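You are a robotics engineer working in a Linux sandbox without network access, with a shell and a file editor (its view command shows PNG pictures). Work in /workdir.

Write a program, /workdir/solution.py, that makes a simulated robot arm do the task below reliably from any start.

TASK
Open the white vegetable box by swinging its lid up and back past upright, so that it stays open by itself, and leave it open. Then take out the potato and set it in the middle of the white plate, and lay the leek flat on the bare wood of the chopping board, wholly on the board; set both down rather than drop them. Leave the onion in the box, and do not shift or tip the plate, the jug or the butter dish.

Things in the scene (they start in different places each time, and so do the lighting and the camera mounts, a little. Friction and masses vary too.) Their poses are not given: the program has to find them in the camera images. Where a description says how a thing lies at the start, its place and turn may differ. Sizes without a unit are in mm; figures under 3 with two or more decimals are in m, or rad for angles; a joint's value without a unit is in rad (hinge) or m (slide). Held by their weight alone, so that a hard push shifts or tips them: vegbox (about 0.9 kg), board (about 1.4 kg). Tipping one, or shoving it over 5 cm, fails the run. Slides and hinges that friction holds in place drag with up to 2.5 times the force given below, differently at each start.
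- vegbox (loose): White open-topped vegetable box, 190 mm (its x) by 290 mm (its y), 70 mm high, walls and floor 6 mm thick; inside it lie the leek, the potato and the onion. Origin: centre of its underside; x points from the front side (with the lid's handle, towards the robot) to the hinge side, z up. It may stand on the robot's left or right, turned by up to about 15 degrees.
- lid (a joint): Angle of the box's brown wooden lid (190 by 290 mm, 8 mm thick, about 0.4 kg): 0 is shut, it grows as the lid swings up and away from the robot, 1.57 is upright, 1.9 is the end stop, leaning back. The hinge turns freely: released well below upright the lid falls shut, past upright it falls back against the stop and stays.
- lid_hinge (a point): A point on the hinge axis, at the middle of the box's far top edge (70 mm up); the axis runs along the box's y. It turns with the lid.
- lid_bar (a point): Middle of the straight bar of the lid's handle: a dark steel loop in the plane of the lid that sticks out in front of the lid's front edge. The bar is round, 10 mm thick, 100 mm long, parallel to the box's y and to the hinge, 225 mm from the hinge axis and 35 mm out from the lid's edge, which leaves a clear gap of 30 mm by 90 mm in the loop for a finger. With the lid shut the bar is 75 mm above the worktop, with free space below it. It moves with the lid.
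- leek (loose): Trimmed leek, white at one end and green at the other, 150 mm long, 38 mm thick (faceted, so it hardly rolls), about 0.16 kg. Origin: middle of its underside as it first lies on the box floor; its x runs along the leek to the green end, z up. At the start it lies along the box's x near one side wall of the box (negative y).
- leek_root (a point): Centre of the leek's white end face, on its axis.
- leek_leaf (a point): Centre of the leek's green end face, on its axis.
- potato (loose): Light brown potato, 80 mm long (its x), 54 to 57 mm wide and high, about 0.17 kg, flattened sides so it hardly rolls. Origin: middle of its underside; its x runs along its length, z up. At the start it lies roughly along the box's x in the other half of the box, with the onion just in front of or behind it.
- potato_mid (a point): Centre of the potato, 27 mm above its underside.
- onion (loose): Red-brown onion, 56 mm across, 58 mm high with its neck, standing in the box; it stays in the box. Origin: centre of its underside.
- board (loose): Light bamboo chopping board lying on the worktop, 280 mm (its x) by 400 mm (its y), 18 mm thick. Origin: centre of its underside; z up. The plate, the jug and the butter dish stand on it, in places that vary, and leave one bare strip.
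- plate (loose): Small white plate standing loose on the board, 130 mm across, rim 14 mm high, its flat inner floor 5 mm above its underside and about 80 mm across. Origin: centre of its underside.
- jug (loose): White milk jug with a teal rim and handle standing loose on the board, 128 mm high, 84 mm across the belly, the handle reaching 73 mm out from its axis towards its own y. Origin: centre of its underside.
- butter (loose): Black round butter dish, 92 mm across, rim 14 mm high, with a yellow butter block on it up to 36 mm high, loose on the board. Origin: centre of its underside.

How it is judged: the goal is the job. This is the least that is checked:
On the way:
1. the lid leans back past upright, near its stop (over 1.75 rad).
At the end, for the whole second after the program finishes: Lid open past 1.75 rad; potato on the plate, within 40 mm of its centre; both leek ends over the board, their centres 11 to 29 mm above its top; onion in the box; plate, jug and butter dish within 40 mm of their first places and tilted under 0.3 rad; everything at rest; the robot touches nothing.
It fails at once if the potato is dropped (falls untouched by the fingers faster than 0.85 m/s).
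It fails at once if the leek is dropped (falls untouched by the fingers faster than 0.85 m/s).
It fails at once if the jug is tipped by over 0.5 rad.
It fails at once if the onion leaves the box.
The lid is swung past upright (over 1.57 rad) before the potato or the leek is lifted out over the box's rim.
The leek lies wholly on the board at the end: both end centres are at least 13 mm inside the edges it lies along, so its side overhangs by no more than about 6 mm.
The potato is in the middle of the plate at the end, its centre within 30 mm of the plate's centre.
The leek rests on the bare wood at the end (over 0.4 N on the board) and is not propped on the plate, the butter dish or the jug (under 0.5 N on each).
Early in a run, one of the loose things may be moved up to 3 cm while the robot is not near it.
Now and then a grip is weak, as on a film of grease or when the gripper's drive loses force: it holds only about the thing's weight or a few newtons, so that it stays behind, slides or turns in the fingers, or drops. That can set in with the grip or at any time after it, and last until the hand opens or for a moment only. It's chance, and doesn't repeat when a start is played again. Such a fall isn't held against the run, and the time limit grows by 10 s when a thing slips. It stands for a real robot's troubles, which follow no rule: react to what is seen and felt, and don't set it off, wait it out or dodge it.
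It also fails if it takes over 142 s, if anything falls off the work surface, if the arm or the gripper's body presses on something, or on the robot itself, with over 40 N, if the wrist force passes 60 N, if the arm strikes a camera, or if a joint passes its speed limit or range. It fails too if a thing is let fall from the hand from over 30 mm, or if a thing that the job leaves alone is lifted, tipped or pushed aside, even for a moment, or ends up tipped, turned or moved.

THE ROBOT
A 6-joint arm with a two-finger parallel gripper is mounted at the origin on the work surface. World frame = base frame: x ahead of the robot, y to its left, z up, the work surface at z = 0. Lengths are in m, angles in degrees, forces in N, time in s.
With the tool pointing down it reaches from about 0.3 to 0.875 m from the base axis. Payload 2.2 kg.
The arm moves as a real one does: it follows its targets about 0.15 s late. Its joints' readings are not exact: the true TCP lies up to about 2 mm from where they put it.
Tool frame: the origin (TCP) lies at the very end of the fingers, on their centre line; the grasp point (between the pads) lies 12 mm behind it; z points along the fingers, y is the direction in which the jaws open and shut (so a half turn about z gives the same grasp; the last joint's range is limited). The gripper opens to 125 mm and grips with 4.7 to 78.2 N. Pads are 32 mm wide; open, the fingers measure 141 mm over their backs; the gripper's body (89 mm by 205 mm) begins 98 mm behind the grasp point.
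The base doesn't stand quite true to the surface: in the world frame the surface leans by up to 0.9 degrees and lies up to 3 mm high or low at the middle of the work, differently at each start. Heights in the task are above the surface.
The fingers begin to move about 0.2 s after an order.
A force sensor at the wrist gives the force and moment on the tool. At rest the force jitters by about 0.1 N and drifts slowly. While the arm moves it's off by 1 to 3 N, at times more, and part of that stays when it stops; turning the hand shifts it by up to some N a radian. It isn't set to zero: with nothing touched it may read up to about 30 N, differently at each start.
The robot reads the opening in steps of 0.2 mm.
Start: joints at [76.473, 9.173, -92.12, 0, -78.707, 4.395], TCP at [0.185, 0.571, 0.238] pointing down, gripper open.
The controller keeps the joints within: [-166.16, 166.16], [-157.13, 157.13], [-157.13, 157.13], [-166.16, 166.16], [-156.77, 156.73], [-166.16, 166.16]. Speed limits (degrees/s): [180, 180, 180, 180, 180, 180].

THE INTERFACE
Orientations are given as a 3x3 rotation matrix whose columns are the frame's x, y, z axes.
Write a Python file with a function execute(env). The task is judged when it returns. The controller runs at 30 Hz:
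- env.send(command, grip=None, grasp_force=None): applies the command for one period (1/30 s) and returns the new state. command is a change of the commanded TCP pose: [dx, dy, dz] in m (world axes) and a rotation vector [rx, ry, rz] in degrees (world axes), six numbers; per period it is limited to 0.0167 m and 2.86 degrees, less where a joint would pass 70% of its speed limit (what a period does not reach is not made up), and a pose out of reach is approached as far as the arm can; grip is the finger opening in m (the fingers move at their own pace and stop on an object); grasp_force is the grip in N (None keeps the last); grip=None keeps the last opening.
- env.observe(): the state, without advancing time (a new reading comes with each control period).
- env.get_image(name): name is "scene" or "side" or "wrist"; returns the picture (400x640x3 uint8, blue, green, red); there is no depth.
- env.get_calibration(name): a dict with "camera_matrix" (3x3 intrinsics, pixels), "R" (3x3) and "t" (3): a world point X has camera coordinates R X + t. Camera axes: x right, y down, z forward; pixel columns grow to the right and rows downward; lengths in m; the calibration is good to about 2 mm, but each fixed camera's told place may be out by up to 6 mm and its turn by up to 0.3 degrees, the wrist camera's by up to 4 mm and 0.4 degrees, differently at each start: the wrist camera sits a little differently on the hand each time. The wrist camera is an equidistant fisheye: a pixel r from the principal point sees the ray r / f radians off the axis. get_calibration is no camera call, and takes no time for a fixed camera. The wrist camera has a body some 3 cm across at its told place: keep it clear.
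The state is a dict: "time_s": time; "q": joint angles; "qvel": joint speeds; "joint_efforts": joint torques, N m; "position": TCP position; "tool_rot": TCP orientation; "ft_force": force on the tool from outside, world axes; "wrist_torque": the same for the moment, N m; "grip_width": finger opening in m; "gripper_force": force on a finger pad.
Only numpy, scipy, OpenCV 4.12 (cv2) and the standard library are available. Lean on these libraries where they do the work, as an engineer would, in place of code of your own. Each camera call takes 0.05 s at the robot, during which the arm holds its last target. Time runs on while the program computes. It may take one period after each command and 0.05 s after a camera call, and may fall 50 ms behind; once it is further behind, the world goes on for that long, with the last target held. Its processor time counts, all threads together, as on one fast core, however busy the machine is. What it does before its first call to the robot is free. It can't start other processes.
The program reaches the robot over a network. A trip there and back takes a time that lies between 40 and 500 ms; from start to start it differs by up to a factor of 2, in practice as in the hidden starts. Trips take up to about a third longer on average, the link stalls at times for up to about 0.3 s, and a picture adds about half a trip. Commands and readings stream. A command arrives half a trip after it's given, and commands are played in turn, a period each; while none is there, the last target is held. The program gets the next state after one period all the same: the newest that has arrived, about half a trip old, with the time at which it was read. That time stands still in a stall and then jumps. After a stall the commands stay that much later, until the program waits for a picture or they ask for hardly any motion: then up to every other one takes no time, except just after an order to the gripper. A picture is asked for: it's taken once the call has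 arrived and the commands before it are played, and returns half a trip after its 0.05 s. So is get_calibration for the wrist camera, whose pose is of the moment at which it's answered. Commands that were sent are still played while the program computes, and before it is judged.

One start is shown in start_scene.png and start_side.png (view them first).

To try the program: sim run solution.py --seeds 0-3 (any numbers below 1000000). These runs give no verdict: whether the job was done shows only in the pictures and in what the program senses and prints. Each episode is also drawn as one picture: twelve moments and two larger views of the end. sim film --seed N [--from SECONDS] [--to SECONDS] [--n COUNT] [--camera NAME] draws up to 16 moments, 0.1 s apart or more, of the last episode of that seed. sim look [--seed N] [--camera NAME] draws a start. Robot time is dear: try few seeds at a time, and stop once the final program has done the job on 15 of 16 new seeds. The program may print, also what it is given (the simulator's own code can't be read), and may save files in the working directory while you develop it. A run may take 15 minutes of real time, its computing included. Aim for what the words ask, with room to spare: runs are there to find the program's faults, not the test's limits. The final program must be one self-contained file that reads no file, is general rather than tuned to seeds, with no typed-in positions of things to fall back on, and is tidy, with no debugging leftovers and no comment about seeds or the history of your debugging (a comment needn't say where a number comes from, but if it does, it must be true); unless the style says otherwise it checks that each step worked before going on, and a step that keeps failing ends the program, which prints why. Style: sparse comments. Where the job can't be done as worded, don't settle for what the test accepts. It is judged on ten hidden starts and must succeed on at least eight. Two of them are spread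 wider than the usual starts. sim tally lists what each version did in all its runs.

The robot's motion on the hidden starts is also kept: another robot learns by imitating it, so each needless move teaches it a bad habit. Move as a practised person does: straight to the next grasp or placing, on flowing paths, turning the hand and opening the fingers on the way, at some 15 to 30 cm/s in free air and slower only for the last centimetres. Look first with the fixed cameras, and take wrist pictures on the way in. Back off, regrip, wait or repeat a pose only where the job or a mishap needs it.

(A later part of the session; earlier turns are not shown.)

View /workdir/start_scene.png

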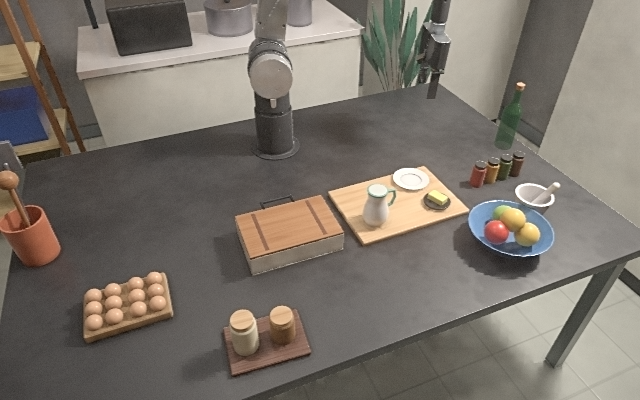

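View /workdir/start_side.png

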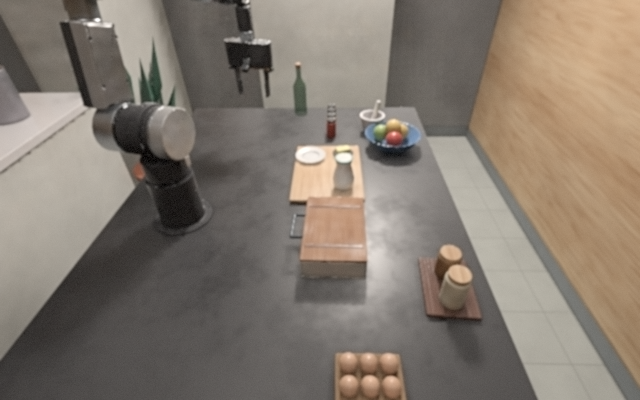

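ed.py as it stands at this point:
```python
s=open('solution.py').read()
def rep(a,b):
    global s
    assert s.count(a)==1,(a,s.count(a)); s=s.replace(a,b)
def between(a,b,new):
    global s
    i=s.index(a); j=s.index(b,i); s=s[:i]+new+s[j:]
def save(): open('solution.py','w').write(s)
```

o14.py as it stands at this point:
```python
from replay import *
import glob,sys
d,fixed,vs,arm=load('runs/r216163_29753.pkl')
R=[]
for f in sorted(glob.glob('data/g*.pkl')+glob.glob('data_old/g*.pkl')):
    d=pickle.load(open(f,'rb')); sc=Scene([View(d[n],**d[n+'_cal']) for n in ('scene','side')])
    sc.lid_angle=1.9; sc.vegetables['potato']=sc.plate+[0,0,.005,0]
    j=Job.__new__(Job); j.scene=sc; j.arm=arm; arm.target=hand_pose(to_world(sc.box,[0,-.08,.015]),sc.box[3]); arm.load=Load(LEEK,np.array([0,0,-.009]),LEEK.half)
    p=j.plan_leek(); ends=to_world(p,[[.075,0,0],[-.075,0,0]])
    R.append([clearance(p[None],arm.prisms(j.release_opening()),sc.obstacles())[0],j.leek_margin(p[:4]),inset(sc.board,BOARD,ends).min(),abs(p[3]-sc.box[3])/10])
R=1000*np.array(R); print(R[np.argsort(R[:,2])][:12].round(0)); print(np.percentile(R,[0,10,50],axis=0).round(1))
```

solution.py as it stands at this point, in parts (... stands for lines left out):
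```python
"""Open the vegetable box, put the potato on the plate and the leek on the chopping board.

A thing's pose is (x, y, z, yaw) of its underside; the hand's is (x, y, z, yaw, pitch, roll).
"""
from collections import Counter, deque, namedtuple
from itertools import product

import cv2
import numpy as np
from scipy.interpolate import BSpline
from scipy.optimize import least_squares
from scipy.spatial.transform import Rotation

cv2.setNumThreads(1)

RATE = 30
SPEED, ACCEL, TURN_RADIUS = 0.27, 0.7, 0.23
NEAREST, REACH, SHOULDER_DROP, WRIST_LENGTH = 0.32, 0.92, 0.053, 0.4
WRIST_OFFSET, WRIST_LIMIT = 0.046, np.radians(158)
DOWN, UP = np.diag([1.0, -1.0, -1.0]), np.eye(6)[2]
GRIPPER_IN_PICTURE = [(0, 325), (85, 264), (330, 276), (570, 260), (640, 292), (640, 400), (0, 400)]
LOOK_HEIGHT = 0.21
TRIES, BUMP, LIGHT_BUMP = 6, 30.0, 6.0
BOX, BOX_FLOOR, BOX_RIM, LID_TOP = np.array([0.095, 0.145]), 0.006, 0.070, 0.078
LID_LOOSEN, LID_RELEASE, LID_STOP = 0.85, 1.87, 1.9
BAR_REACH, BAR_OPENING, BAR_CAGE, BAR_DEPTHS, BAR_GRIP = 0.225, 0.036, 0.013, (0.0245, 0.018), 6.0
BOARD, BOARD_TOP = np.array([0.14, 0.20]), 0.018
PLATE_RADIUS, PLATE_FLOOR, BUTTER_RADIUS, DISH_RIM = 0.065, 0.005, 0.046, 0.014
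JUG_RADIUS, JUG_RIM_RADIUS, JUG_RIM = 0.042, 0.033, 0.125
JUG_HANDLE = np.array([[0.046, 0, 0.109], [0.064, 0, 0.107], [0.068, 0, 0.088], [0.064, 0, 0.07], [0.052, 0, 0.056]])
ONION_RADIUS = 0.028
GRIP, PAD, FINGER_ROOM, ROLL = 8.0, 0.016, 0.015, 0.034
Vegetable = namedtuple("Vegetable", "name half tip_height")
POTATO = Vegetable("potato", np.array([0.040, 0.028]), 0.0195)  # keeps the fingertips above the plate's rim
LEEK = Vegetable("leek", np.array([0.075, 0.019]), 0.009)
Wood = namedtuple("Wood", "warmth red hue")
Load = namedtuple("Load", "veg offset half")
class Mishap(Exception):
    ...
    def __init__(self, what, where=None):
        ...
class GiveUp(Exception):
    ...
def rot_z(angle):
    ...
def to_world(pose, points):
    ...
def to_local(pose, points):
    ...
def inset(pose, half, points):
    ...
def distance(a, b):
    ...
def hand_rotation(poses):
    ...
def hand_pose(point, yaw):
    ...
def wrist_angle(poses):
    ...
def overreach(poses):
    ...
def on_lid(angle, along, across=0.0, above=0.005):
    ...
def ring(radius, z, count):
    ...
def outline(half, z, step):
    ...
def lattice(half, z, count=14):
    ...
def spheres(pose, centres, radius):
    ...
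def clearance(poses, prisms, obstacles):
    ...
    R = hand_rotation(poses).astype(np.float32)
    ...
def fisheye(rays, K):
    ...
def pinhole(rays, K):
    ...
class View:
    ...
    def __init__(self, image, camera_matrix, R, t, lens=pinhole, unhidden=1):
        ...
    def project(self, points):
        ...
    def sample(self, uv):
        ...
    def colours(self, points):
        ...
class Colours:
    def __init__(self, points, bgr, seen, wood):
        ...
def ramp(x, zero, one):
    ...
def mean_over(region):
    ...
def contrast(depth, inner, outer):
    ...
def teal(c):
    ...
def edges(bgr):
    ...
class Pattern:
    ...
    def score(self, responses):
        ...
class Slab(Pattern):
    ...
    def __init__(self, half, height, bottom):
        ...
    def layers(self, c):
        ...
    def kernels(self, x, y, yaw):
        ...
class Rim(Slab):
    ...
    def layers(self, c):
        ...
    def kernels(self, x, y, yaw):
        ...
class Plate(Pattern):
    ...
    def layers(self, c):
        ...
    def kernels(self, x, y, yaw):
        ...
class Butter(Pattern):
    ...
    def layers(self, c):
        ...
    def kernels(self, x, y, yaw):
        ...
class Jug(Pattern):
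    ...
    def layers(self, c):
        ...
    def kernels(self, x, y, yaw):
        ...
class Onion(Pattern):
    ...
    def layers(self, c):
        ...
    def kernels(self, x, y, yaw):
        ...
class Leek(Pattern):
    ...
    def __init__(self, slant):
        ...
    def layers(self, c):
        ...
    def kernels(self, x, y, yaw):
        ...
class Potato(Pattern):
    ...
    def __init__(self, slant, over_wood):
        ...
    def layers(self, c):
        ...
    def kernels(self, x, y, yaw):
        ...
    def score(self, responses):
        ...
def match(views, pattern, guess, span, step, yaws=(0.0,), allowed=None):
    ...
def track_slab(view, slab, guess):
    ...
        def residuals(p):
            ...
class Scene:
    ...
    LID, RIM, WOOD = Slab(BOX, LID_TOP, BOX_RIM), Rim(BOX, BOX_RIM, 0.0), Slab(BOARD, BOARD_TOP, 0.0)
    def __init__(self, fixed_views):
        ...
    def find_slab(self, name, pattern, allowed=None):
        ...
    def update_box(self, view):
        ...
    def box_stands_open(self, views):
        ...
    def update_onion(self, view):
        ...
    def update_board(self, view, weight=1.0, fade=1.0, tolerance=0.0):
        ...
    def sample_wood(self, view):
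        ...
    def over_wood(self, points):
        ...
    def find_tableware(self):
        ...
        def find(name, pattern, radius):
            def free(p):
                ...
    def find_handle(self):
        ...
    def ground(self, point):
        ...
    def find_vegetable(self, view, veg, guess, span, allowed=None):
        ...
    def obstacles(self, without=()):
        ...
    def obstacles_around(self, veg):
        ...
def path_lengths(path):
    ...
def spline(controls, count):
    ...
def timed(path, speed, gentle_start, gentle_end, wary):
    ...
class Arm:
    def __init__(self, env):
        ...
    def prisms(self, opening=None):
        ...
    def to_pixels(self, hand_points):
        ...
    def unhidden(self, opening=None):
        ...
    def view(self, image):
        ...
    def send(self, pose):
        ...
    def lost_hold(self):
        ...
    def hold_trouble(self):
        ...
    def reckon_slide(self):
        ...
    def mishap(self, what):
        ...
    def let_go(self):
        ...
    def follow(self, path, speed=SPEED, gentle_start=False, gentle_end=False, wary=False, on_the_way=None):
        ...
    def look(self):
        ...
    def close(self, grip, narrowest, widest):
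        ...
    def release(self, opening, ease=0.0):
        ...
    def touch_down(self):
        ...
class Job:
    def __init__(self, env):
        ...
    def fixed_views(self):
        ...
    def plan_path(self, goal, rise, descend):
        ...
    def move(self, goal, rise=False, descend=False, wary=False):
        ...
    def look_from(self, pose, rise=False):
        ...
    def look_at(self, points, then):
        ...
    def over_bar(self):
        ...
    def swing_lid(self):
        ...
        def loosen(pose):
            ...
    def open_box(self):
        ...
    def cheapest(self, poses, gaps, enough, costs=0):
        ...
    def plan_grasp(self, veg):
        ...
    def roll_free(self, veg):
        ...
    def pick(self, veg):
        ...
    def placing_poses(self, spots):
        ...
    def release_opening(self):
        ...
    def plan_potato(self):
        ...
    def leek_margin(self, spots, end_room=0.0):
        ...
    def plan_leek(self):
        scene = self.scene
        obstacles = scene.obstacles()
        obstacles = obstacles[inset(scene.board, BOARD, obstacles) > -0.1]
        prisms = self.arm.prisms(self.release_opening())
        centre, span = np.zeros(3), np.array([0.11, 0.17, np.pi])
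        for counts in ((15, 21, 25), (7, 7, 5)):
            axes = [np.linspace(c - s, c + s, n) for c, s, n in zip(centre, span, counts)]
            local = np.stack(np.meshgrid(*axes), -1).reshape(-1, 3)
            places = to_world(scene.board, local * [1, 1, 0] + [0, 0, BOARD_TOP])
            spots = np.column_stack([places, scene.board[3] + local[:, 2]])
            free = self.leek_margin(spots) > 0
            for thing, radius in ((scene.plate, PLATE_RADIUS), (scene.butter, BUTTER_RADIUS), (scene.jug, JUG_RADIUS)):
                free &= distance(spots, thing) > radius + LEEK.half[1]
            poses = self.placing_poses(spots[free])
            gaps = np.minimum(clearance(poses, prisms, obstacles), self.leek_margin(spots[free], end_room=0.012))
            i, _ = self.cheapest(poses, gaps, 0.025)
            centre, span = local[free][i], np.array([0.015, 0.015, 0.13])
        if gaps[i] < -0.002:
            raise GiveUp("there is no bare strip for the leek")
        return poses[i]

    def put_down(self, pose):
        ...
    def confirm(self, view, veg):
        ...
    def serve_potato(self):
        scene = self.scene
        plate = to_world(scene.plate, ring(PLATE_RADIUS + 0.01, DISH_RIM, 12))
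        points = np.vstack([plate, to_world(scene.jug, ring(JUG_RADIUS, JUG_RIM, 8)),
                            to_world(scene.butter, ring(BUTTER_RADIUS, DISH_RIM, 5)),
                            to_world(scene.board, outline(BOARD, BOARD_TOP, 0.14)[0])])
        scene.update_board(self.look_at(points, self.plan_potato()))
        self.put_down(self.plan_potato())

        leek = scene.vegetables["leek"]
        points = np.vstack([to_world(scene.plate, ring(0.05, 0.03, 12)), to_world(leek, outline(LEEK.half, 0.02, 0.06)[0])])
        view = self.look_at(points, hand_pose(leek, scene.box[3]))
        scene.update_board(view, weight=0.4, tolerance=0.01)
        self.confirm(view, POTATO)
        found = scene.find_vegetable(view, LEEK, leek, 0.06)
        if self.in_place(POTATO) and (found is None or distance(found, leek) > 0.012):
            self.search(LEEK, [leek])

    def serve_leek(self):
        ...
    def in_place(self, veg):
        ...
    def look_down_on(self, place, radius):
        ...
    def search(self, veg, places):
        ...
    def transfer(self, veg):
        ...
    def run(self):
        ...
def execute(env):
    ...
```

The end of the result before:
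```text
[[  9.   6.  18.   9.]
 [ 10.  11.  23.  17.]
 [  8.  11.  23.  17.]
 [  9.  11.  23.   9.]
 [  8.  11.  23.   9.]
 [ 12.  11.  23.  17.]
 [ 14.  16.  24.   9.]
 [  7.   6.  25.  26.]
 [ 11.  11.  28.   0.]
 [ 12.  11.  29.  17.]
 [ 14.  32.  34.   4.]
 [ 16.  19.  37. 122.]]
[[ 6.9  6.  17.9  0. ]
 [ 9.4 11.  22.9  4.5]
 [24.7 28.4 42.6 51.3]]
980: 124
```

```bash
cd /workdir && cat > e8.py <<'EOF'
from ed import *
rep('''            gaps = np.minimum(clearance(poses, prisms, obstacles), self.leek_margin(spots[free], end_room=0.012))
            i, _ = self.cheapest(poses, gaps, 0.025)
''','''            gaps = np.minimum(clearance(poses, prisms, obstacles), self.leek_margin(spots[free]))
            ends = np.minimum(self.leek_margin(spots[free], end_room=0.015), 0.025)
            i, _ = self.cheapest(poses, gaps, 0.025, -0.4 * ends)
''')
rep('''        points = np.vstack([to_world(scene.plate, ring(0.05, 0.03, 12)), to_world(leek, outline(LEEK.half, 0.02, 0.06)[0])])
''','''        points = np.vstack([to_world(scene.plate, ring(0.05, 0.03, 12)),
                            to_world(leek, outline(LEEK.half, 0.02, 0.06)[0])])
''')
save()
EOF
python3 e8.py; cat >> o14.py <<'EOF'
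EOF
sed -i 's/^R=\[\]/R=[];IM=[]/; s/^R=1000/import cv2\nfor r,im in zip(R,IM): im.append(min(r[:2]))\ntile([i[0] for i in sorted(IM,key=lambda i:i[1])[:8]],4,"t.png")\nR=1000/' o14.py
python3 - <<'EOF'
s=open('/workdir/o14.py').read()
s=s.replace("import cv2\nfor","""    im=np.full((450,400,3),255,np.uint8); px=lambda P:np.int32(to_local(sc.board,P)[...,:2]*1000+[200,225])
    cv2.polylines(im,[px(to_world(sc.board,outline(BOARD,0,.005)[0]))],1,(0,0,0))
    for o in sc.obstacles(): cv2.circle(im,tuple(px(o).tolist()),int(o[3]*1000),(255,0,0))
    for x,y,hx,hy,b in arm.prisms(j.release_opening()): cv2.polylines(im,[px(to_world(p,outline(np.array([hx,hy]),0,.002)[0]+[x,y,0]))],1,(0,0,255))
    IM.append([im])
import cv2
for""")
open('/workdir/o14.py','w').write(s)
EOF
python3 o14.py
```

View /workdir/t.png

```text
[[ 12.  11.  13.  26.]
 [ 16.  16.  18.   0.]
 [ 11.  11.  18.  17.]
 [ 12.  11.  18.   9.]
 [ 11.  11.  18.   9.]
 [ 17.  16.  19.   9.]
 [ 10.  11.  23.  17.]
 [ 15.  16.  23.   9.]
 [ 18.  18.  28.  44.]
 [ 12.  11.  29.  17.]
 [ 20.  17.  35. 140.]
 [ 27.  32.  36.  11.]]
[[ 9.7 11.  12.9  0. ]
 [12.1 11.  17.9  4.5]
 [25.  28.3 44.9 63.3]]
```

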